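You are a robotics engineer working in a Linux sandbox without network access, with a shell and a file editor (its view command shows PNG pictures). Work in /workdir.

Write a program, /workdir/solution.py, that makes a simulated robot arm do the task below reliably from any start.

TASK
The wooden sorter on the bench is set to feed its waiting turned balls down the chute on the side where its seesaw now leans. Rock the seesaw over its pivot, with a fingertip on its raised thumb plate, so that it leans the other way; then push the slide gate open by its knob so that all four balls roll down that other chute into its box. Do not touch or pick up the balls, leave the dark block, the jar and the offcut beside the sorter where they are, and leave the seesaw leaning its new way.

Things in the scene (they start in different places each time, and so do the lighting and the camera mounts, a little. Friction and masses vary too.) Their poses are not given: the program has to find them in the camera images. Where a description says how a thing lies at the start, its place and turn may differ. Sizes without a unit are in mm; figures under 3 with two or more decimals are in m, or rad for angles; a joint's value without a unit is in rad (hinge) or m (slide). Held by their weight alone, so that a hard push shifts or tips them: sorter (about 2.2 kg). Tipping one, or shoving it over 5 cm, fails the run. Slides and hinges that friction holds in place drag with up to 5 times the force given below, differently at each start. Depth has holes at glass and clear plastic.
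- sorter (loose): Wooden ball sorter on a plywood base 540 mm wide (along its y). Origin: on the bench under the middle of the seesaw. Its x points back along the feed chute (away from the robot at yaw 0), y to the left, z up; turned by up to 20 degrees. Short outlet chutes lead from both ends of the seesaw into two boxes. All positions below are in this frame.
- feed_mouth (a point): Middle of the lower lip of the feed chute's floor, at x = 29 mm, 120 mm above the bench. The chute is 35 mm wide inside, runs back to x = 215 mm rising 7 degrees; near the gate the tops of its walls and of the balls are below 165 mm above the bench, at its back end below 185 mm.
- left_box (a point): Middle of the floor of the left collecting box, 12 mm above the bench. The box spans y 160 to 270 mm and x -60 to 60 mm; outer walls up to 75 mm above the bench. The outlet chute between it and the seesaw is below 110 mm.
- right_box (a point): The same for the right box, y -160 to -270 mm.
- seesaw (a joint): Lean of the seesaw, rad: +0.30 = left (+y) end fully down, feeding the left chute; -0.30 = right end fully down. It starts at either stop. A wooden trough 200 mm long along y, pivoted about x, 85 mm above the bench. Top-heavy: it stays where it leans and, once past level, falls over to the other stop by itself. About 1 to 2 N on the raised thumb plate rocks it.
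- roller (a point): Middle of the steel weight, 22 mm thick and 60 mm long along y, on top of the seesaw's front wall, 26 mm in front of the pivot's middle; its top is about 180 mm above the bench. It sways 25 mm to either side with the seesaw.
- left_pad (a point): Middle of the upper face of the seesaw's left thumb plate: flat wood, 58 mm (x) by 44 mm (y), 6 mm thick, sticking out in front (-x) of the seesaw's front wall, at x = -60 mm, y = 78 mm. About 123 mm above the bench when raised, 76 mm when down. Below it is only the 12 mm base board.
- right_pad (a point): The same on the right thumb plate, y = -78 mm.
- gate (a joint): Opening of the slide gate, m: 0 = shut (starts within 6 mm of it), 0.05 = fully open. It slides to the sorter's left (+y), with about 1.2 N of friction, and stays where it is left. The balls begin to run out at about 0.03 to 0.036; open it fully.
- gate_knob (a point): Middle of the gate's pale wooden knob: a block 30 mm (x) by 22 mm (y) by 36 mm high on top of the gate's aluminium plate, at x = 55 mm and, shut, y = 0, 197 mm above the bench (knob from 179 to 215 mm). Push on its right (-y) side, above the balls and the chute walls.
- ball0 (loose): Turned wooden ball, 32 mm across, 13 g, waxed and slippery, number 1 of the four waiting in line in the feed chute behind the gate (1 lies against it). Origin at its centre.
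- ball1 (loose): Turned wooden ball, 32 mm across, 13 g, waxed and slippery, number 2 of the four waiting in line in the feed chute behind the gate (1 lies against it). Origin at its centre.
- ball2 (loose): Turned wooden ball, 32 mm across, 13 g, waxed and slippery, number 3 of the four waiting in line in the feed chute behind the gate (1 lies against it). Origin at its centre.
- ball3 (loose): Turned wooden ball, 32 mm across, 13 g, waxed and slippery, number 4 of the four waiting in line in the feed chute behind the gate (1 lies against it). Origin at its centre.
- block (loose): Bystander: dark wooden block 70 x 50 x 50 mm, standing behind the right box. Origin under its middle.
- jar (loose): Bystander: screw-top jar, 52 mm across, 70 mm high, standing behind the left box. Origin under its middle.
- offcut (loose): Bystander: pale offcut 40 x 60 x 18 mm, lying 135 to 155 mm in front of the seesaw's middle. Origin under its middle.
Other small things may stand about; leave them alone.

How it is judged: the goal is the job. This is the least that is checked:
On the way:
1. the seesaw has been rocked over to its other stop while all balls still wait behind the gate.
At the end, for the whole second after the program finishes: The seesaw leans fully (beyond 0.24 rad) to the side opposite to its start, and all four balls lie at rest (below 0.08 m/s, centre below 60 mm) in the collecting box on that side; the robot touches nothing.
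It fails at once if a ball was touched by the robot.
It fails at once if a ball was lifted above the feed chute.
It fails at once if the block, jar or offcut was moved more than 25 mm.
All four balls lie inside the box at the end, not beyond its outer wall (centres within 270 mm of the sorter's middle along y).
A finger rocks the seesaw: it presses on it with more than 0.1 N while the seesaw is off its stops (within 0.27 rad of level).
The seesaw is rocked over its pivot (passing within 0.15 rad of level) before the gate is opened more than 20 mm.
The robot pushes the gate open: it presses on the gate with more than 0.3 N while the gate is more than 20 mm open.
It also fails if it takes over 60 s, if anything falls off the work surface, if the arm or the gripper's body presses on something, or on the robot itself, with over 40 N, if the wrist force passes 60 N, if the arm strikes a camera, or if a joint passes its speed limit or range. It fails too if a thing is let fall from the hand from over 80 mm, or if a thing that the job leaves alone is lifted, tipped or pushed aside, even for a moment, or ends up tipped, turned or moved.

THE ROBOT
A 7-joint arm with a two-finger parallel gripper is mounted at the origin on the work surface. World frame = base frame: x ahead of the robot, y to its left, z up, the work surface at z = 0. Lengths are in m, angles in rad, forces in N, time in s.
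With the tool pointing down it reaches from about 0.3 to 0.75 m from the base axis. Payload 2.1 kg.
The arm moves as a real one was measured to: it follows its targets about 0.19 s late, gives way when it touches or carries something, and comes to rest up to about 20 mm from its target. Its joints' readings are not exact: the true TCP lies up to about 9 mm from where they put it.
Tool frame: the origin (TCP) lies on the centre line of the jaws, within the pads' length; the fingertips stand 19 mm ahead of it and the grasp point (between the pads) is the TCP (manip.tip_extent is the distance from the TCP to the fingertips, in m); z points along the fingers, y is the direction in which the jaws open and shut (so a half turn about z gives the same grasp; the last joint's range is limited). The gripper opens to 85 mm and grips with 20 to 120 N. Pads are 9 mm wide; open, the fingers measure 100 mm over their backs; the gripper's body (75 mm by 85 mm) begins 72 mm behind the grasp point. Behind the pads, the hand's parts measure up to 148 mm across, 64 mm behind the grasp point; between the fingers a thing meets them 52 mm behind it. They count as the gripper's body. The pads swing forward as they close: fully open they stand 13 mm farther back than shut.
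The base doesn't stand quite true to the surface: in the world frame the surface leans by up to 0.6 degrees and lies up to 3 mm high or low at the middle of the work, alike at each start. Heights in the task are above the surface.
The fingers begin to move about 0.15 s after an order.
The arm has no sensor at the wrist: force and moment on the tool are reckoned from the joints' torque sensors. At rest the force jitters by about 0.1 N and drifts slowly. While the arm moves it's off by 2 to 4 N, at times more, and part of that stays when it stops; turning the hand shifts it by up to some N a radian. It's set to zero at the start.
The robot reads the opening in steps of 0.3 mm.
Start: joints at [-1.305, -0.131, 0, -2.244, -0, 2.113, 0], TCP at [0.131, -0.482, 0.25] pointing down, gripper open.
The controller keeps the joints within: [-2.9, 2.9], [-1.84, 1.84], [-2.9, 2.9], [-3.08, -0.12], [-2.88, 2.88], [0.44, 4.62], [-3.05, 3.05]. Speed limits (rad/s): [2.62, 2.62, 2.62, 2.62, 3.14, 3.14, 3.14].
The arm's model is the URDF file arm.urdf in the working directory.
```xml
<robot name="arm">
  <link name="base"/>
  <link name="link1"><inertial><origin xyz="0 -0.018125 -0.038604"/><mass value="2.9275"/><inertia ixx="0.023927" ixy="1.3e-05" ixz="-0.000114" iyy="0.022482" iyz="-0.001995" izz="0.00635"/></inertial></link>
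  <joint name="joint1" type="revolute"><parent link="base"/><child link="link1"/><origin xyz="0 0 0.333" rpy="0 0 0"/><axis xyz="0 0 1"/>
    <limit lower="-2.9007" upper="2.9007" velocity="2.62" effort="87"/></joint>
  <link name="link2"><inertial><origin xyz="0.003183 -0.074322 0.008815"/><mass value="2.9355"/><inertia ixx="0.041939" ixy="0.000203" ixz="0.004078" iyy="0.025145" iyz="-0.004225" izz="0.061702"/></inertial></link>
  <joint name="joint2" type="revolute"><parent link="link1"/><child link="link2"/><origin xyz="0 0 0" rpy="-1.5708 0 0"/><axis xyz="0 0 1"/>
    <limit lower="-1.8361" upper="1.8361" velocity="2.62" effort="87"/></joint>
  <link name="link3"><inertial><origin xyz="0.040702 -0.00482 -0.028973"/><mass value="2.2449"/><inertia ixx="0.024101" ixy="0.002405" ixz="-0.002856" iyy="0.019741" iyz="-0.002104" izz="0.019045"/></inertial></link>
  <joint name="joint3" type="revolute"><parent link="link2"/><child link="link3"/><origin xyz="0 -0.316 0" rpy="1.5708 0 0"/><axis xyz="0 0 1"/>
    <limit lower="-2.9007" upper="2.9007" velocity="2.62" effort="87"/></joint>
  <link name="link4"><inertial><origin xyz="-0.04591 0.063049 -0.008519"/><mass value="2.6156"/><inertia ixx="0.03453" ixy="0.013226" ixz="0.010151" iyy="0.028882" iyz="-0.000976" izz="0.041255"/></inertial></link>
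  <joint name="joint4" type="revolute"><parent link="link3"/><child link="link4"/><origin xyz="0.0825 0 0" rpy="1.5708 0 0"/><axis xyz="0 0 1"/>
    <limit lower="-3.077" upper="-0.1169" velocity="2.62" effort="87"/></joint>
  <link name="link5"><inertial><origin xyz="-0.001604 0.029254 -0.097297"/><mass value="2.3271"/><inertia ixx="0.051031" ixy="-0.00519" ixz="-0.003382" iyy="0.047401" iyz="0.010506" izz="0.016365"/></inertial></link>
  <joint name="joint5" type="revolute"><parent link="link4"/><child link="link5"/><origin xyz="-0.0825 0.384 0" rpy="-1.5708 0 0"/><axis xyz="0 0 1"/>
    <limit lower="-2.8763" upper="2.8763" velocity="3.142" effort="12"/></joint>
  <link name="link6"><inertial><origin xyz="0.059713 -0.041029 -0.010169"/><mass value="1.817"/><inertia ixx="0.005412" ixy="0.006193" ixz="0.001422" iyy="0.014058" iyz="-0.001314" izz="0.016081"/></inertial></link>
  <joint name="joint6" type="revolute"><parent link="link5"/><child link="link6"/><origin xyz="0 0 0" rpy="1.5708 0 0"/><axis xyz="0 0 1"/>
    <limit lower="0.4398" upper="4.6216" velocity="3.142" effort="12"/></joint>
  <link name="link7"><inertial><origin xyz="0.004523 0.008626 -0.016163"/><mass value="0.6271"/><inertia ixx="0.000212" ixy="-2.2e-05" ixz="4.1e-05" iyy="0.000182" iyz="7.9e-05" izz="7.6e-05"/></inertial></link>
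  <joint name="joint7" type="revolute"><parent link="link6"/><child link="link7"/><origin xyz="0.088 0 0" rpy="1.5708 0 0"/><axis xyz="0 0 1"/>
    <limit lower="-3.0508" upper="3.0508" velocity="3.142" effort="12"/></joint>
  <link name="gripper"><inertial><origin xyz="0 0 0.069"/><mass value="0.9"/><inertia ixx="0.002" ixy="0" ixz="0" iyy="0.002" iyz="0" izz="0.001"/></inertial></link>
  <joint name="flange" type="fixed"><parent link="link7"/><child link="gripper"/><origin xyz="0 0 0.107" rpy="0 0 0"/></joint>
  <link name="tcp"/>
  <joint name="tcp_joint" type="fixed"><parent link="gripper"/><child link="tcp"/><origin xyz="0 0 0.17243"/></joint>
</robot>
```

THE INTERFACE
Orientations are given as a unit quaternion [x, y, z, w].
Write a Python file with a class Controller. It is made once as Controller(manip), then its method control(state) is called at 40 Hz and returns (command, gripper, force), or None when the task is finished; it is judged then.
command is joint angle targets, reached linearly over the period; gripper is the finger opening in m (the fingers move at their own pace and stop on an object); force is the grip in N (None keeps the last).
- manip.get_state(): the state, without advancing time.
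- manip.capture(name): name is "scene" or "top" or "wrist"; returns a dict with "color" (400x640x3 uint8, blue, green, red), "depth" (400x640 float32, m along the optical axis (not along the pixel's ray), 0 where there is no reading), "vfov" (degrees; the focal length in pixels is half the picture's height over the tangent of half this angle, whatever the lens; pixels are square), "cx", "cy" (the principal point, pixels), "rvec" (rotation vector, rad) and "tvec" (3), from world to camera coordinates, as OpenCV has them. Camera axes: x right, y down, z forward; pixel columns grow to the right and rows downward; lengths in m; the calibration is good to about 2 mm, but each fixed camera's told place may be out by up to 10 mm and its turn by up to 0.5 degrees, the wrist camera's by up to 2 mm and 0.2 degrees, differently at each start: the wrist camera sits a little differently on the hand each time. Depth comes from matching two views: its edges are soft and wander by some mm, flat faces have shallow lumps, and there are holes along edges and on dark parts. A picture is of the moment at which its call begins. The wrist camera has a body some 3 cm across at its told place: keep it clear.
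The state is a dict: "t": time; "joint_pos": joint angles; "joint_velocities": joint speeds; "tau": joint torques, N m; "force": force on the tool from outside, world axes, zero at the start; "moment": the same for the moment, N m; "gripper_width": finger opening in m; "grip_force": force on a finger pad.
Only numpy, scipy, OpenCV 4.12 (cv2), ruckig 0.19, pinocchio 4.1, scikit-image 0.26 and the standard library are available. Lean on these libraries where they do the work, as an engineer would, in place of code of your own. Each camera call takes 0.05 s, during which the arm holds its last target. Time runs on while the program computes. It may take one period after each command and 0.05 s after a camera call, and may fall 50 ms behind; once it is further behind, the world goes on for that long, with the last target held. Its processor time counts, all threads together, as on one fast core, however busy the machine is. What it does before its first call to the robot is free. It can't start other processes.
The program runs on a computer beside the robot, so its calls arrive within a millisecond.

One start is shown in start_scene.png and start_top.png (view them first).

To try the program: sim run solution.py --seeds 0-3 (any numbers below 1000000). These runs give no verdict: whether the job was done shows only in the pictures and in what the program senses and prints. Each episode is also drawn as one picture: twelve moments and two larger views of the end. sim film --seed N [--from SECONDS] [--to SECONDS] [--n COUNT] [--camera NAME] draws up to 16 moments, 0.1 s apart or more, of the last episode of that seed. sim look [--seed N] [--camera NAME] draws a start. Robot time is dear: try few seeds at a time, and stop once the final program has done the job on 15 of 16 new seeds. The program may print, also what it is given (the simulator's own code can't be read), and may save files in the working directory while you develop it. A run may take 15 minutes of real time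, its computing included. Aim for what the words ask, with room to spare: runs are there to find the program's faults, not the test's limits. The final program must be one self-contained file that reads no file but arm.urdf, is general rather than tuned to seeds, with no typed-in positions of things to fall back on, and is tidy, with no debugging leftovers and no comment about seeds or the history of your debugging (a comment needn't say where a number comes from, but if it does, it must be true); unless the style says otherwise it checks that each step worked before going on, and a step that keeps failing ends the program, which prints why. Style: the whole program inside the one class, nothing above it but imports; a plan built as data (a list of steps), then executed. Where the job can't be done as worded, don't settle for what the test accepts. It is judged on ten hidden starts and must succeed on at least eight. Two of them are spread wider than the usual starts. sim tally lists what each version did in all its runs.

View /workdir/start_scene.png

View /workdir/start_top.png

```bash
cd /workdir; ls -la; sim --help; sim run --help; sim look --help; sim film --help; nproc; python3 -c "import matplotlib; print(matplotlib.__version__)"
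```

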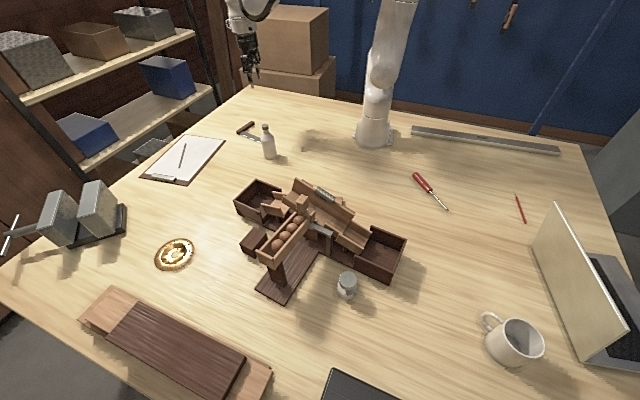

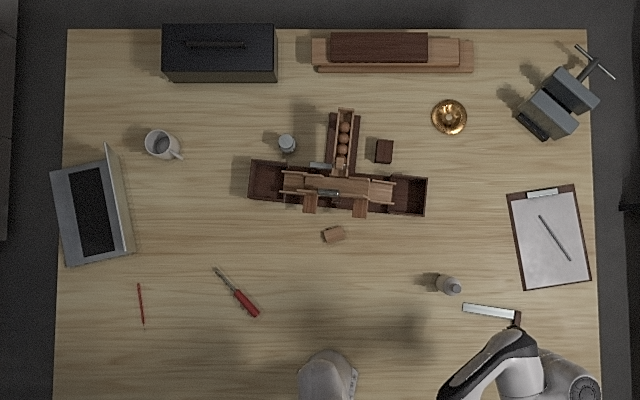

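```text
total 784
drwxr-xr-x  3 agent agent   4096 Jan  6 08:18 .
drwxr-xr-x 23 root  root    4096 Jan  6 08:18 ..
-rw-r--r--  1 agent agent   3549 Jan  1  1970 arm.urdf
drwxr-xr-x  2 agent agent   4096 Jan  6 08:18 pics
-rw-r--r--  1 agent agent 403499 Jan  1  1970 start_scene.png
-rw-r--r--  1 agent agent 379578 Jan  1  1970 start_top.png
usage: sim [-h] {run,look,film,tally} ...

positional arguments:
  {run,look,film,tally}

options:
  -h, --help            show this help message and exit
usage: sim run [-h] [--seeds SEEDS] [--film] program

positional arguments:
  program

options:
  -h, --help     show this help message and exit
  --seeds SEEDS
  --film
usage: sim look [-h] [--seed SEED] [--camera CAMERA]

options:
  -h, --help       show this help message and exit
  --seed SEED
  --camera CAMERA
usage: sim film [-h] [--seed SEED] [--from START] [--to STOP] [--n N]
                [--camera CAMERA]

options:
  -h, --help       show this help message and exit
  --seed SEED
  --from START
  --to STOP
  --n N
  --camera CAMERA
4
Traceback (most recent call last):
  File "<string>", line 1, in <module>
    import matplotlib; print(matplotlib.__version__)
    ^^^^^^^^^^^^^^^^^
ModuleNotFoundError: No module named 'matplotlib'
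```

```bash
cd /workdir; mkdir -p dev; cat > dev/probe0.py <<'E'
import numpy as np, pickle, time
class Controller:
    def __init__(s, m):
        s.m=m
    def control(s, st):
        print(st, [a for a in dir(s.m) if not a.startswith('_')], s.m.tip_extent)
        d={n:s.m.capture(n) for n in ('scene','top','wrist')}
        d['state']=st
        pickle.dump(d,open('/workdir/dev/p0_%d.pkl'%int(time.time()*10),'wb'))
        for n in ('scene','top','wrist'): print(n,{k:v for k,v in d[n].items() if k not in('color','depth')})
        return None
E
sim run dev/probe0.py --seeds 0; ls dev pics; sim look --seed 1 --camera wrist; sim tally
```

```text
seed 0: ran (1.45 s)
  peaks (forces smoothed over 0.04 s; joint_speed as a share of its limit): {'wrist_N': 0.08, 'joint_speed': 0.0}
  printed:
    {'t': 0.0, 'joint_pos': array([-1.30500427e+00, -1.27985715e-01,  8.03425488e-06, -2.24321617e+00,
           -1.37582628e-07,  2.11273327e+00,  7.89834293e-06]), 'joint_velocities': array([-0.00387885, -0.0007921 , -0.00264329,  0.00040007,  0.00184488,
            0.0060465 , -0.00035809]), 'tau': array([ 9.17164427e-02, -2.69204770e+01, -1.79221630e-02,  2.33145001e+01,
            6.86831176e-01,  2.42219887e+00, -6.31835387e-02]), 'force': array([0., 0., 0.]), 'moment': array([-0.00303771, -0.0019649 , -0.00456919]), 'grip_force': 0.0, 'gripper_width': 0.085424} ['PlanningError', 'capture', 'get_state', 'tip_extent'] 0.019
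    scene {'vfov': 74.0, 'cx': 321.25209825823856, 'cy': 198.64494209547223, 'rvec': array([ 1.45685662,  2.14871172, -0.82791283]), 'tvec': array([ 0.21390035, -0.27027974,  1.21149168])}
    top {'vfov': 45.60943428983888, 'cx': 329.69003816699814, 'cy': 197.771068730351, 'rvec': array([ 2.19270093, -2.17447274,  0.08534562]), 'tvec': array([-0.0203486 ,  0.55278108,  1.45800862])}
    wrist {'vfov': 66.02411911359073, 'cx': 328.4479660882526, 'cy': 199.39936251578615, 'rvec': array([-2.87046435, -0.38313756, -0.04798431]), 'tvec': array([-0.01046479, -0.51697601,  0.28386916])}
1 run
dev:
p0_17992235976.pkl
probe0.py

pics:
picture: /workdir/pics/look_1.png
version 1, dev/probe0.py: 1 runs, on seeds 0; peak wrist force 0 N, highest fall 0 mm, largest shift of a thing to be left alone 0 mm
The program as it stands hasn't run.
```

View /workdir/pics/look_1.png

```bash
cd /workdir; cat > dev/u.py <<'E'
import numpy as np, cv2, pickle, glob, pinocchio as pin
model=pin.buildModelFromUrdf('/workdir/arm.urdf'); data=model.createData(); fid=model.getFrameId('tcp')
def fk(q):
    pin.framesForwardKinematics(model,data,np.array(q)); return data.oMf[fid].homogeneous.copy()
def camT(c):
    R=cv2.Rodrigues(np.array(c['rvec']))[0]; T=np.eye(4); T[:3,:3]=R.T; T[:3,3]=-R.T@c['tvec']; return T
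def cloud(c):
    d=c['depth']; f=200/np.tan(np.radians(c['vfov'])/2); v,u=np.mgrid[:400,:640]
    P=np.stack([(u-c['cx'])/f*d,(v-c['cy'])/f*d,d],-1); T=camT(c)
    return P@T[:3,:3].T+T[:3,3], d>0
E
cat > dev/a.py <<'E'
from u import *
np.set_printoptions(precision=4,suppress=True)
d=pickle.load(open(glob.glob('p0_*')[0],'rb'))
T=fk(d['state']['joint_pos']); print(T)
print(np.linalg.inv(T)@camT(d['wrist']))
for n in('scene','top'): print(camT(d[n]))
P,ok=cloud(d['top'])
h=cv2.applyColorMap(np.clip(P[...,2]/0.22*255,0,255).astype(np.uint8),cv2.COLORMAP_TURBO); h[~ok]=0
im=np.vstack([d['top']['color'][80:280,200:480],h[80:280,200:480]])
P,ok=cloud(d['scene'])
h=cv2.applyColorMap(np.clip(P[...,2]/0.22*255,0,255).astype(np.uint8),cv2.COLORMAP_TURBO); h[~ok]=0
im2=np.vstack([d['scene']['color'][130:330,180:460],h[130:330,180:460]])
cv2.imwrite('a.png',cv2.resize(np.hstack([im,im2]),None,fx=3,fy=3,interpolation=cv2.INTER_CUBIC))
E
cd dev; python3 a.py
```

View /workdir/dev/a.png

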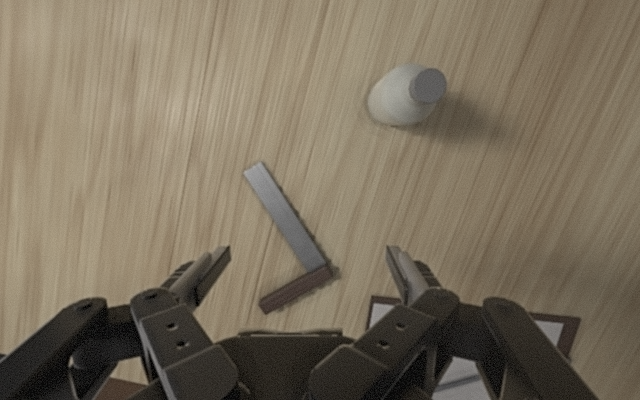

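```text
[[ 0.2627 -0.9649 -0.0007  0.1313]
 [-0.9649 -0.2627  0.0024 -0.4824]
 [-0.0025 -0.     -1.      0.249 ]
 [ 0.      0.      0.      1.    ]]
[[ 0.0004  0.9689  0.2474 -0.0687]
 [-1.      0.0004 -0.0001 -0.0102]
 [-0.0002 -0.2474  0.9689 -0.1527]
 [ 0.      0.      0.      1.    ]]
[[-0.3672  0.6841 -0.6302  1.0269]
 [ 0.9301  0.276  -0.2423  0.1692]
 [ 0.0082 -0.6751 -0.7377  0.7095]
 [ 0.      0.      0.      1.    ]]
[[ 0.0083 -0.9971  0.076   0.4405]
 [-1.     -0.0084 -0.0017 -0.0132]
 [ 0.0024 -0.076  -0.9971  1.4958]
 [ 0.      0.      0.      1.    ]]
```

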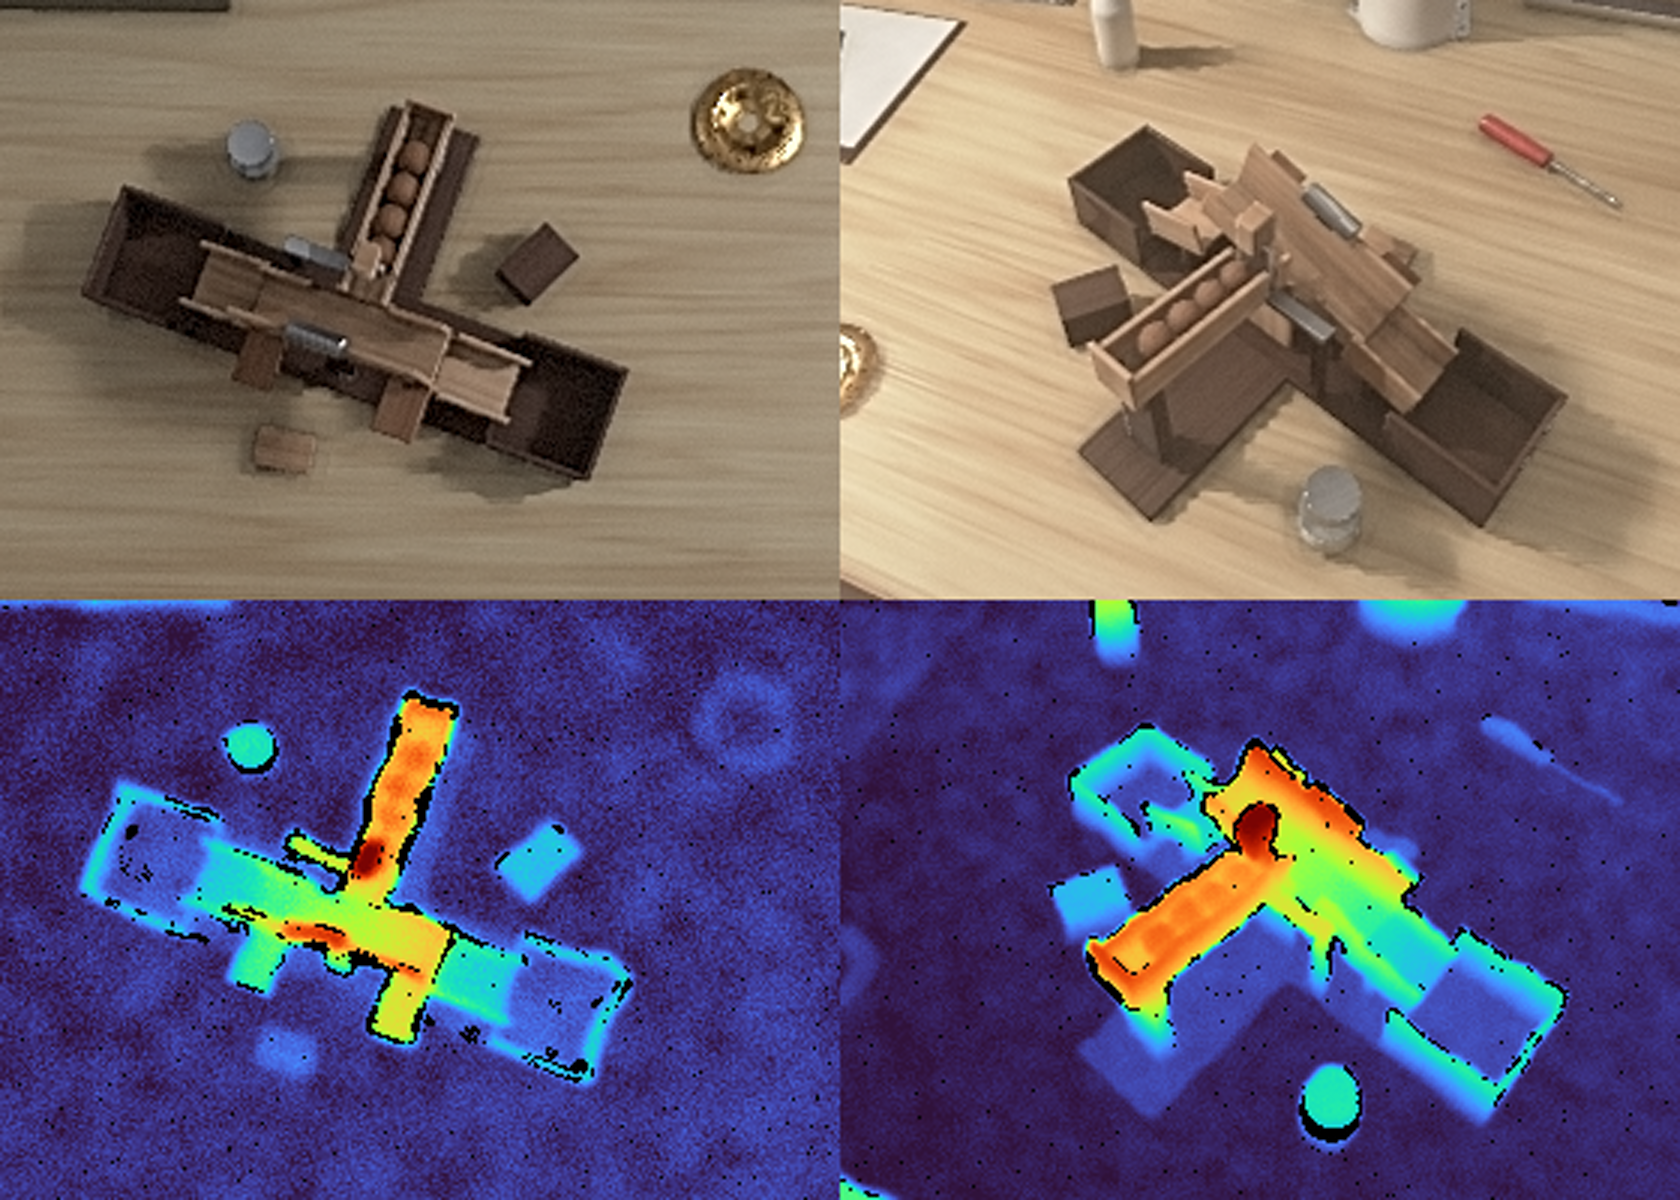

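```bash
cd /workdir; cat > dev/probe1.py <<'E'
import numpy as np, pickle, time, pinocchio as pin
from scipy.spatial.transform import Rotation as Ro
class Controller:
    def __init__(s, m):
        s.m=m; s.model=pin.buildModelFromUrdf('arm.urdf'); s.data=s.model.createData(); s.f=s.model.getFrameId('tcp')
        s.g=None; s.log=[]; s.caps=[]
    def ik(s,p,yaw,q,pitch=0):
        R=(Ro.from_euler('z',yaw)*Ro.from_euler('y',-pitch)*Ro.from_euler('x',np.pi)).as_matrix(); q=q.copy()
        for i in range(200):
            J=pin.computeFrameJacobian(s.model,s.data,q,s.f,pin.LOCAL_WORLD_ALIGNED); pin.framesForwardKinematics(s.model,s.data,q); M=s.data.oMf[s.f]
            e=np.r_[p-M.translation,pin.log3(R@M.rotation.T)]
            Ji=np.linalg.pinv(J); dq=Ji@e+(np.eye(7)-Ji@J)@np.array([0,0,-q[2],0,0,0,0])*.5
            q+=dq*min(1,.2/np.abs(dq).max())
        return q
    def run(s):
        q=s.st['joint_pos'].copy()
        s.caps.append({n:s.m.capture(n) for n in('top','scene')})
        for p,yaw,T in [((.42,-.05,.36),0,3),((.52,-.1,.30),0,1.5),((.52,.1,.30),0,1.5),((.62,0,.33),0,1.5),((.55,0,.33),1.2,2),((.55,0,.33),-1.2,3),((.45,0,.28),0,2)]:
            q1=s.ik(np.array(p),yaw,q); n=int(T*40)
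            for i in range(n+50):
                a=min(1,(i+1)/n); a=a**3*(10-15*a+6*a*a); c=q+(q1-q)*a
                s.log.append((c,s.st)); yield c
            q=q1
            st=s.m.get_state(); s.caps.append(dict(wrist=s.m.capture('wrist'),state=st,cmd=q))
        pickle.dump((s.caps,s.log),open('/workdir/dev/p1.pkl','wb'))
    def control(s, st):
        s.st=st
        if s.g is None: s.g=s.run()
        c=next(s.g,None)
        return None if c is None else (c,0.0,40)
E
sim run dev/probe1.py --seeds 0; cd dev; cat > b.py <<'E'
from u import *
np.set_printoptions(precision=4,suppress=True,linewidth=150)
caps,log=pickle.load(open('p1.pkl','rb'))
ims=[]
for c in caps[1:]:
    T=fk(c['state']['joint_pos']); X=np.linalg.inv(T)@camT(c['wrist'])
    print(X[:3,3],cv2.Rodrigues(X[:3,:3])[0].ravel(),'err',T[:3,3]-fk(c['cmd'])[:3,3],c['state']['joint_pos']-c['cmd'],c['state']['force'])
    P,ok=cloud(c['wrist'])
    h=cv2.applyColorMap(np.clip(P[...,2]/0.22*255,0,255).astype(np.uint8),cv2.COLORMAP_TURBO); h[~ok]=0
    ims.append(np.vstack([c['wrist']['color'],h]))
cv2.imwrite('a.png',np.vstack([np.hstack(ims[:3]),np.hstack(ims[3:6])]))
E
python3 b.py
```

View /workdir/dev/a.png

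```text
seed 0: ran (25.0 s)
  peaks (forces smoothed over 0.04 s; joint_speed as a share of its limit): {'wrist_N': 0.96, 'joint_speed': 0.47}
seed 0 drawn, picture: /workdir/pics/film_2_0.png
1 run
[-0.0687 -0.0102 -0.1527] [-0.1961  0.1964 -1.5615] err [ 0.0088 -0.0018 -0.0032] [-0.0086  0.0222  0.0073  0.0094  0.      0.02    0.0144] [-4.6957 -2.8926 -1.2305]
[-0.0687 -0.0102 -0.1527] [-0.1961  0.1964 -1.5615] err [-0.0065  0.0036 -0.0044] [ 0.0056 -0.0078 -0.0011 -0.0171  0.     -0.0043  0.018 ] [-5.9472 -1.8659 -1.6563]
[-0.0687 -0.0102 -0.1527] [-0.1961  0.1964 -1.5615] err [-0.0066 -0.0025 -0.0042] [-0.0051 -0.0078  0.0028 -0.0169  0.     -0.0043 -0.0224] [-6.1237 -3.0046 -0.3106]
[-0.0687 -0.0102 -0.1527] [-0.1961  0.1964 -1.5615] err [-0.0003  0.0008 -0.0052] [ 0.0042 -0.0139 -0.0029 -0.0357  0.      0.0373  0.0161] [-7.001  -1.7311 -1.9793]
[-0.0687 -0.0102 -0.1527] [-0.1961  0.1964 -1.5615] err [ 0.0016  0.0007 -0.004 ] [ 0.0042  0.0283 -0.0029  0.0293  0.     -0.0276  0.016 ] [-5.0356 -8.3679 -1.0945]
[-0.0687 -0.0102 -0.1527] [-0.1961  0.1964 -1.5615] err [ 0.0023  0.0007 -0.0036] [ 0.0042  0.028  -0.0029  0.0293  0.     -0.0249 -0.0199] [-0.3154 -0.1411 -1.0925]
[-0.0687 -0.0102 -0.1527] [-0.1961  0.1964 -1.5615] err [ 0.0009  0.0007 -0.0026] [ 0.0042  0.0253 -0.0029  0.0232  0.     -0.0234  0.0163] [-5.3702 -1.5634 -0.5643]
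```

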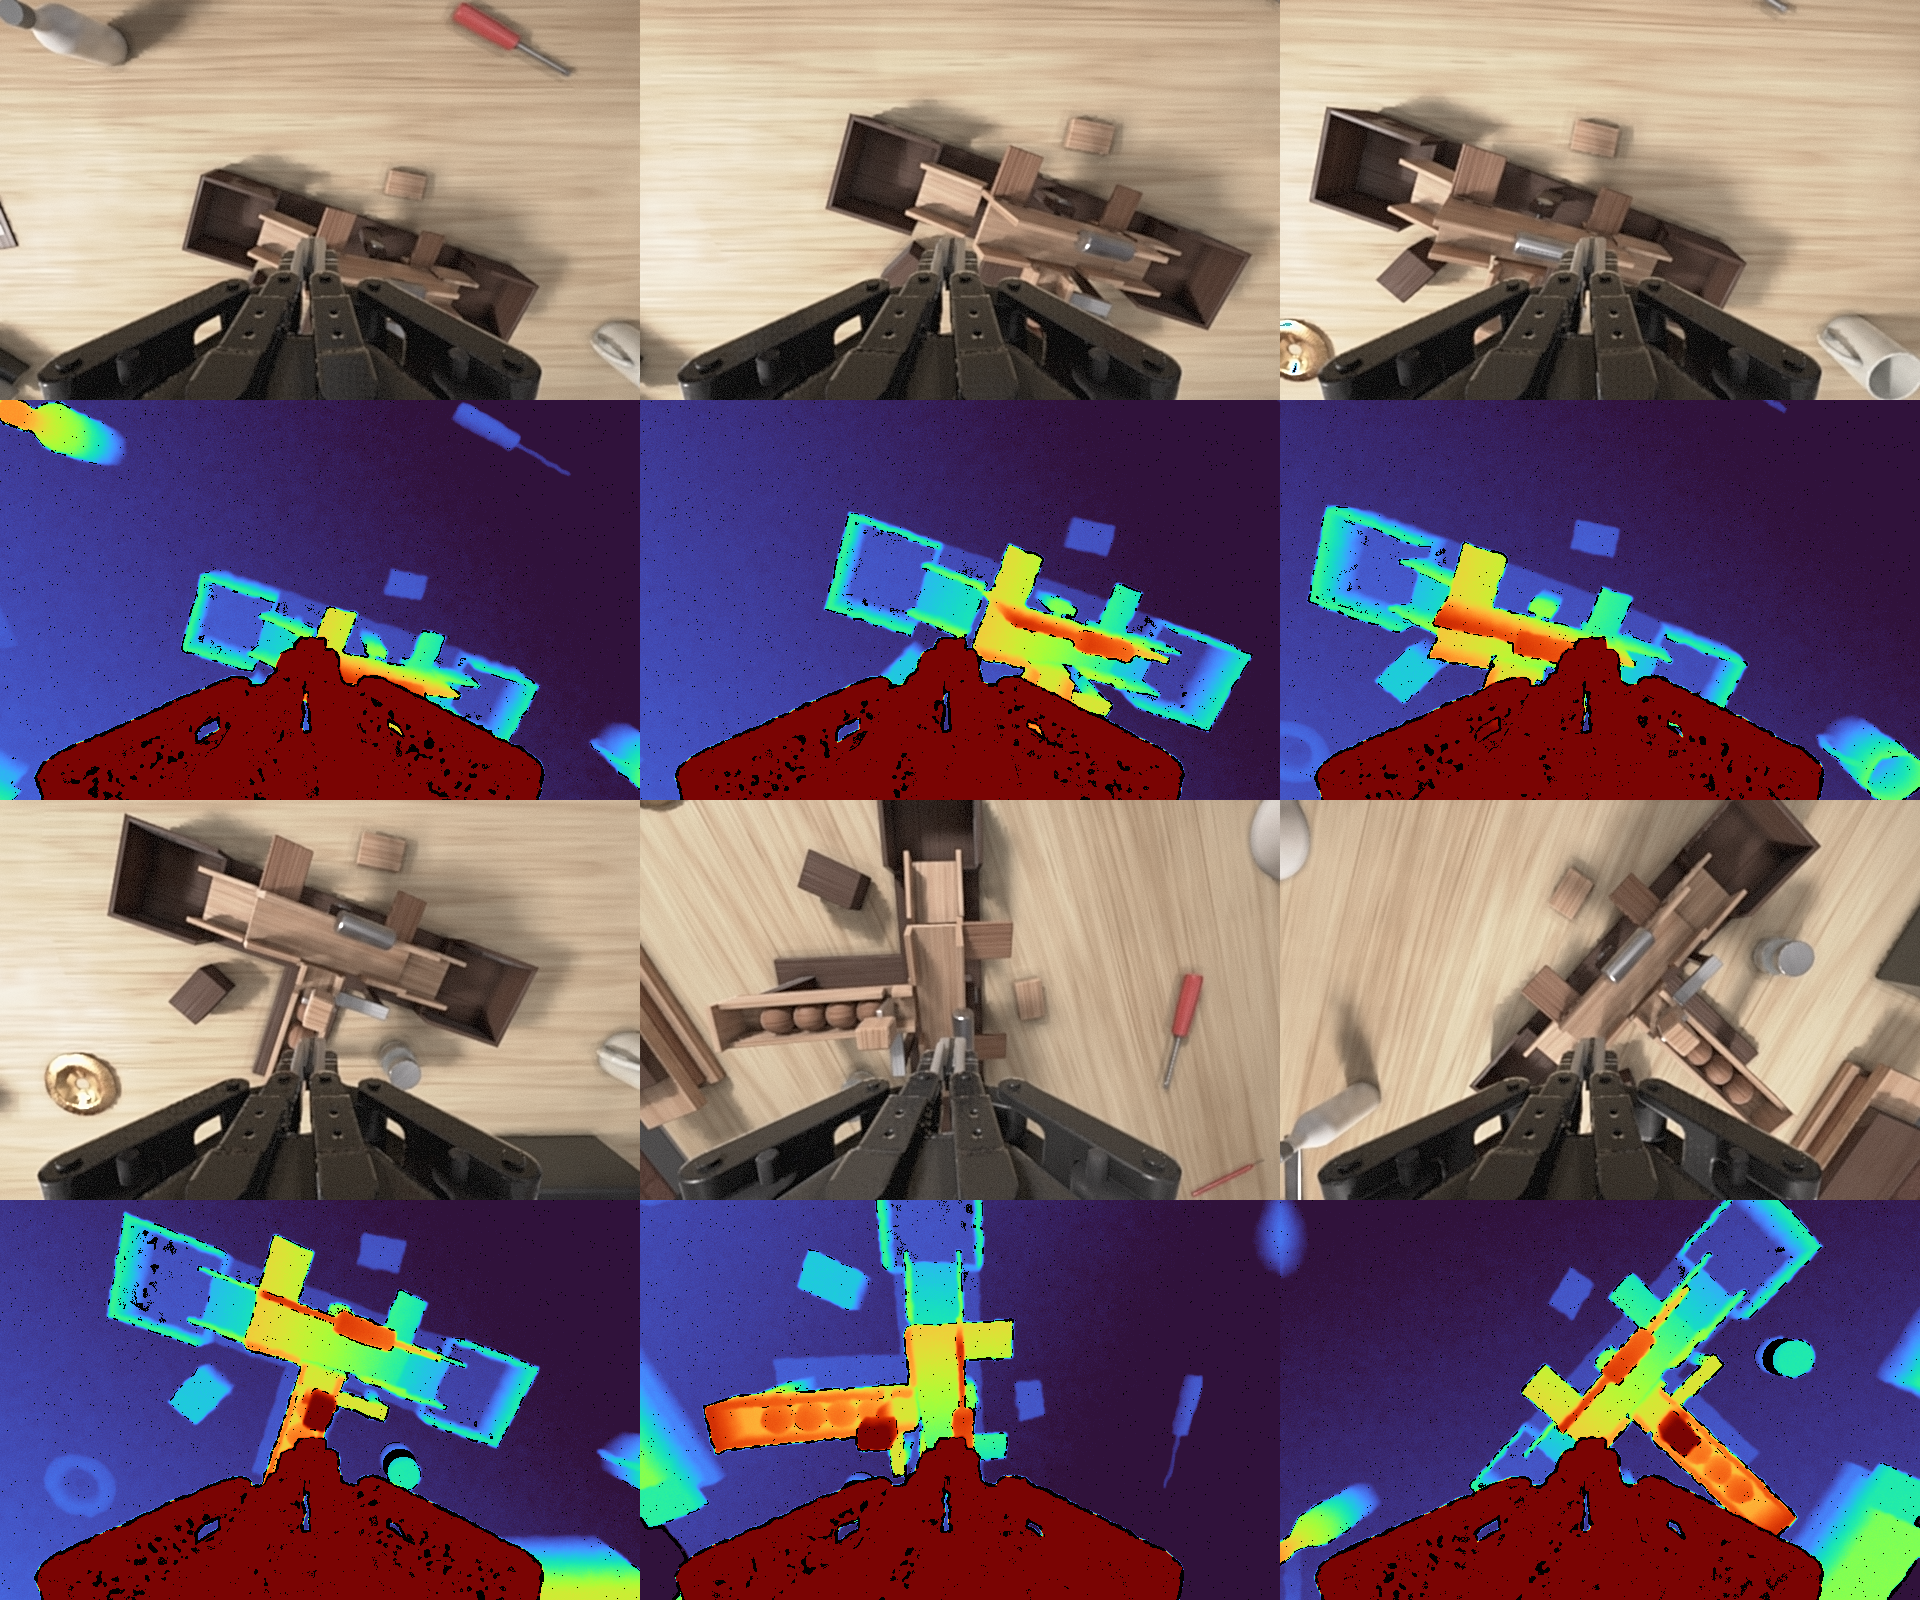

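```bash
cd /workdir/dev; cat > c.py <<'E'
from u import *
np.set_printoptions(precision=4,suppress=True,linewidth=170)
caps,log=pickle.load(open('p1.pkl','rb'))
def level(P,ok):
    Q=P[ok&(abs(P[...,2])<.03)&(abs(P[...,0]-.55)<.35)&(abs(P[...,1])<.45)][::7]
    m=np.ones(len(Q),bool)
    for t in(.01,.005,.003,.003):
        A=np.c_[Q[:,:2],np.ones(len(Q))]; c=np.linalg.lstsq(A[m],Q[m,2],rcond=None)[0]; m=abs(A@c-Q[:,2])<t
    n=np.array([-c[0],-c[1],1]); n/=np.linalg.norm(n); R=cv2.Rodrigues(np.cross(n,[0,0,1]))[0]
    o=np.array([.55,0,c@[.55,0,1]]); print('plane',c,o[2])
    return (P-o)@R.T+[.55,0,0]
out=[]
for c in [caps[4]['wrist'],caps[5]['wrist'],caps[6]['wrist'],caps[2]['wrist'],caps[0]['top']]:
    P,ok=cloud(c); P=level(P,ok)
    k=ok&(P[...,2]>.205)&(P[...,2]<.225)&(np.hypot(P[...,0]-.6,P[...,1])<.15); print('knob',np.median(P[k],0),k.sum())
    out.append((P[ok],c['color'][ok]))
P=out[0][0]
Q=P[(P[:,2]>.05)&(P[:,2]<.08)&(abs(P[:,1])<.33)&(P[:,0]>.4)&(P[:,0]<.7)]
yaw=np.radians(-19.5)
from scipy import ndimage as ndi
k=P[(P[:,2]>.205)&(P[:,2]<.225)&(np.hypot(P[:,0]-.6,P[:,1])<.15)].mean(0)
R=cv2.Rodrigues(np.array([0,0,yaw]))[0]; o=k*[1,1,0]-R@[.055,0,0]; print(o)
ims=[]
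for P,col in out[:3]:
    S=(P-o)@R; m=(S[:,2]<.23); S=S[m]; col=col[m]; i=np.argsort(S[:,2]); S=S[i]; col=col[i]
    H=np.zeros((400,600),np.float32); 
    r=np.round(250-S[:,0]*1000).astype(int); cc=np.round(300-S[:,1]*1000).astype(int); m=(r>=0)&(r<400)&(cc>=0)&(cc<600)
    H[r[m],cc[m]]=S[m,2]; H=np.where(H==0,ndi.maximum_filter(H,3),H)
    h=cv2.applyColorMap(np.clip(H/0.22*255,0,255).astype(np.uint8),cv2.COLORMAP_TURBO)
    h=cv2.resize(h,None,fx=1.5,fy=1.5,interpolation=cv2.INTER_NEAREST)
    for x in range(0,600,50): cv2.line(h,(int(x*1.5),0),(int(x*1.5),600),(200,200,200),1)
    for x in range(0,400,50): cv2.line(h,(0,int(x*1.5)),(900,int(x*1.5)),(200,200,200),1)
    ims.append(h)
    if len(ims)==1:
        print('   y',np.arange(280,-281,-20))
        for x in range(110,-101,-5): print('%4d'%x,(H[250-x,20:581:20]*1000).astype(int))
S=np.vstack([(P-o)@R for P,c in out[:4]]); S=S[S[:,2]<.23]
side=np.zeros((600,900,3),np.uint8)
m=(S[:,0]>-.1)&(S[:,0]<.1)&(abs(S[:,1])<.149); T=S[m]
side[np.clip(599-(T[:,2]*2500).astype(int),0,599),(450-T[:,1]*2500).astype(int)]=cv2.applyColorMap(((T[:,0]+.1)*1270).astype(np.uint8)[:,None],cv2.COLORMAP_TURBO)[:,0]
cv2.imwrite('a.png',np.vstack([np.hstack(ims[:2]),np.hstack([ims[2],side])]))
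E
python3 c.py
```

View /workdir/dev/a.png

```text
plane [ 0.0174 -0.0188 -0.0045] 0.0050299166150054204
knob [ 0.6333 -0.0016  0.2144] 770
plane [ 0.0189 -0.0157 -0.0045] 0.00590793059050215
knob [ 0.6319 -0.0022  0.2141] 811
plane [ 0.0139 -0.018  -0.0019] 0.005785173366233281
knob [ 0.6315 -0.0031  0.2143] 815
plane [ 0.0143 -0.0209 -0.0033] 0.00459742765736354
knob [ 0.6179 -0.014   0.213 ] 4
plane [-0.0051 -0.004   0.0121] 0.009256467973894579
knob [0.625  0.0054 0.2103] 41
[0.582  0.0168 0.    ]
   y [ 280  260  240  220  200  180  160  140  120  100   80   60   40   20    0  -20  -40  -60  -80 -100 -120 -140 -160 -180 -200 -220 -240 -260 -280]
 110 [  1   0   1   1   1   0   0   0   0   0   0   0  11   0   0 151  13   1   0   0  41  49  49  13   0   1  -1   0   0]
 105 [ -1   1   0   0   0   1   0   0   0   1   0   0  18 135   0 153  11   0   0   0   1  44  51  10   0   0   0   0   0]
 100 [  0   1   0   0   0   1   0   1   4   6   2   1   0 134 159 150  12   0   1  -1   0   4  49   1   0   0  -1   0   1]
  95 [  1   0   1   0   0   0   0   0   0   0  11   9   0   0 174 130  12   0   0   0   2   1  46   0   0   1   0   0   0]
  90 [  1   0   0   1   0   0   0   0   9   0   0  30  47   0 167 128  13   1   0   0   0   0   2   0   0   0   0   0   0]
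  85 [  0   1   1   2   0   0   0   0   0   0   0   0   0   0   0 137  11   1   0   0   0   1   0   0  -1   0  -1   0   1]
  80 [  0   0  15  12   2   1   0   0   0   0   0   0   0   0   0 145  11   1   0   1   0   1   1   0   0   0   0   0   0]
  75 [  0   0   0   0  32  17   0   1   9   0   0   0   0   0 204 150  11   1   0   0   0   0   0  -1  11   7   8   6   6]
  70 [  0   0   0  49   0   0   0   0   2   0   0   0   0 142 215 135  11   0   0   0   0   0   0  26   0   0   0   0  25]
  65 [ 50  67   0  67  64  64  58   8   2   0 120   0 121   0 216 124  11   0   4   3   0   0   0   0  49   0   0  37  39]
  60 [  0  73  73  74  74  74  74  12  12  12 123 123 123   0 213 124  12  12  10  11  10   7   5   0  67  68  66  70  62]
  55 [  0  54  14  11  10  19  35  14  11  13 123 122 122 143 214 126  13  15  17  16  13  13  13  74  74  74  75  74  61]
  50 [  0  55  12  11  14  14  35  17  23  13  21  12  30 137 214 125   0   0   0   0  20  13  13  14  13  12  12  12   0]
  45 [  0  46  11  10  20  33  35   0  49  42  16  32   0 124 215 121   0  58   0   0  31   0  17  19  18  11  12  13   0]
  40 [  0  74  12  11   0   0  52  69   0  63   0   0  19 131 121 120   0   0   0   0  60   0  47  32   0  12  12  10   0]
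  35 [  0  73  12  12  13  25  80  86  92  94  85  82  41 142 120 121   0   0   0  99  86  80   0  69  28  12  12  12  64]
  30 [  0  67  10  12  13  13  48  57  67  99 105 109  74 143  96  97 140 143 151 112  92  90  83  66  11  12  12  13   0]
  25 [ 53  73  13  12  12  15  47  52  58  68  83  95  93  98 105 111 138 148 152   0  62  57  50  31  14  13  14  12   0]
  20 [  0  74  11  11  14  12  46  53  59  66  79  87  94  98 104 111 117 124 127   0  61  56  50  25  14  10  12  13  63]
  15 [  0  63  14  12  13  12  44  53  60  67  79  86  92  98 105 109 116 123 129 107  60  56  51  28  12  12  11  13  62]
  10 [  0  71  11  13  13  12  44  53  59  67  79  86  90  98 103 109 116 124 129   0  62  56  51  28  12  11  10  10   0]
   5 [  0  74  13  10  12  11  47  53  59  69  79  87  93  98 103 111 116 122 129 104  61  57  51   0  13  12  11  12   0]
   0 [  0  74  12  12  11  12  44  55  59  67  79  85  92  96 103 110 116 123 130   0  62  57  50   0  13  12  11  13   0]
  -5 [  0  73  13  11  12  14  47  54  59  68  79  86  91  99 103 109 115 122 129 102  62  57  50   0  12  13  13  12   0]
 -10 [  0  69  11  13  11  16  49  53  59  68  80   0  97 111 105 110 117 121 130  99  61  55  51  27  13  12  13  13   0]
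 -15 [  0  74  12  13  13  14  49  52  59  72  78   0 163 173 176 112 117 123 129 106  62  56  51  30  11  11  13  10   0]
 -20 [  0  73  12  12  12  15  49  70 116 117 128 147 168 177 180 124 122 150 129 106  60  55  51   0  11  13  13  11   0]
 -25 [ 54  71  12  13   0   0  74  84 108 125 142 147 170 175 183 173 179 185 179   0  63  55  51  28  12  12  11  12  63]
 -30 [  0  65  11  13  22   0  41  50  65   0  74   0 167 175 180   0  46 149 130 114  94  89  85  74  21  14   9  12  62]
 -35 [  0  70  13  12  12  13  36  18  13  47  75   0 149 147 169  65  16 118 122 103  62   0  52  57   0  12  12  11   0]
 -40 [  0  74  12  12  13  12  38  12  11  53  75  83   0   0 120  34  13 120 124   0   0  11  12  15  12  11  13  13  62]
 -45 [  0  70  15  11  11  10  34  13  14   0  73  81  16  24  86  29  12 118 125   0  21  12  12  13  12  12  11  12  63]
 -50 [  0  75  74  73  72  31  73  12  13   0  74  79  13  13  44  14  10 118 125  96  20  12  13  13  14  13  12  11   0]
 -55 [ 46  59   0  68  64  66  63   9   8  50  75  80  12  12  12  12  13 117 124   0  22  12  12  73  68  70  72  65   0]
 -60 [  0   0   0  37   0  37   2   0   1  56  75  79   0   1   6   1   2 117 125 109  23   5   8  55  74  63  72  67   0]
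 -65 [  2  10   6   2   2   1   1   0   1  55  74  81   0   0   2   0   0 118 124   0  22   1   0  15   0  30   0  41   0]
 -70 [  0   1   0   1   3   0   0   0   0  50  76  80  -1   0   1   0   1 117 125   0  24   1   1   0   0   3   2   5  16]
 -75 [  0   0   0   0   1   0   0   0   0   0  75  81  -2   0   0   0   0 118 125 103   0   0   0   0   1   0   0   2   0]
 -80 [  0   0   0   0   0   1   0   0   0  49  75   0   1   0   1   0   1 117 124 108  12  -1   0   0   1   0   0   0   0]
 -85 [  0   1  -1   1   1   2   0   1   1  47  67  74   0   0   0   0   2   1 116   0  17   0   0   0  -1   2   0   1   1]
 -90 [ 0  0  0  0  0  1  0  0  2  0  0  0  2  1  0  0  0 85 89  0 24  1  0  0  1  0  0  1  1]
 -95 [ 0  0  0  0  0  0  0  1  1  8  0  0  0  1  1  0 -2 21  0 75 20 -1  1  2  1  1  1  0  0]
-100 [ 0  2  1  1  0  0  1  0  0  1  5  1 -1  0  0  0  0 17  0  0 22 -1  0 -1  0 -1  1  0  0]
```

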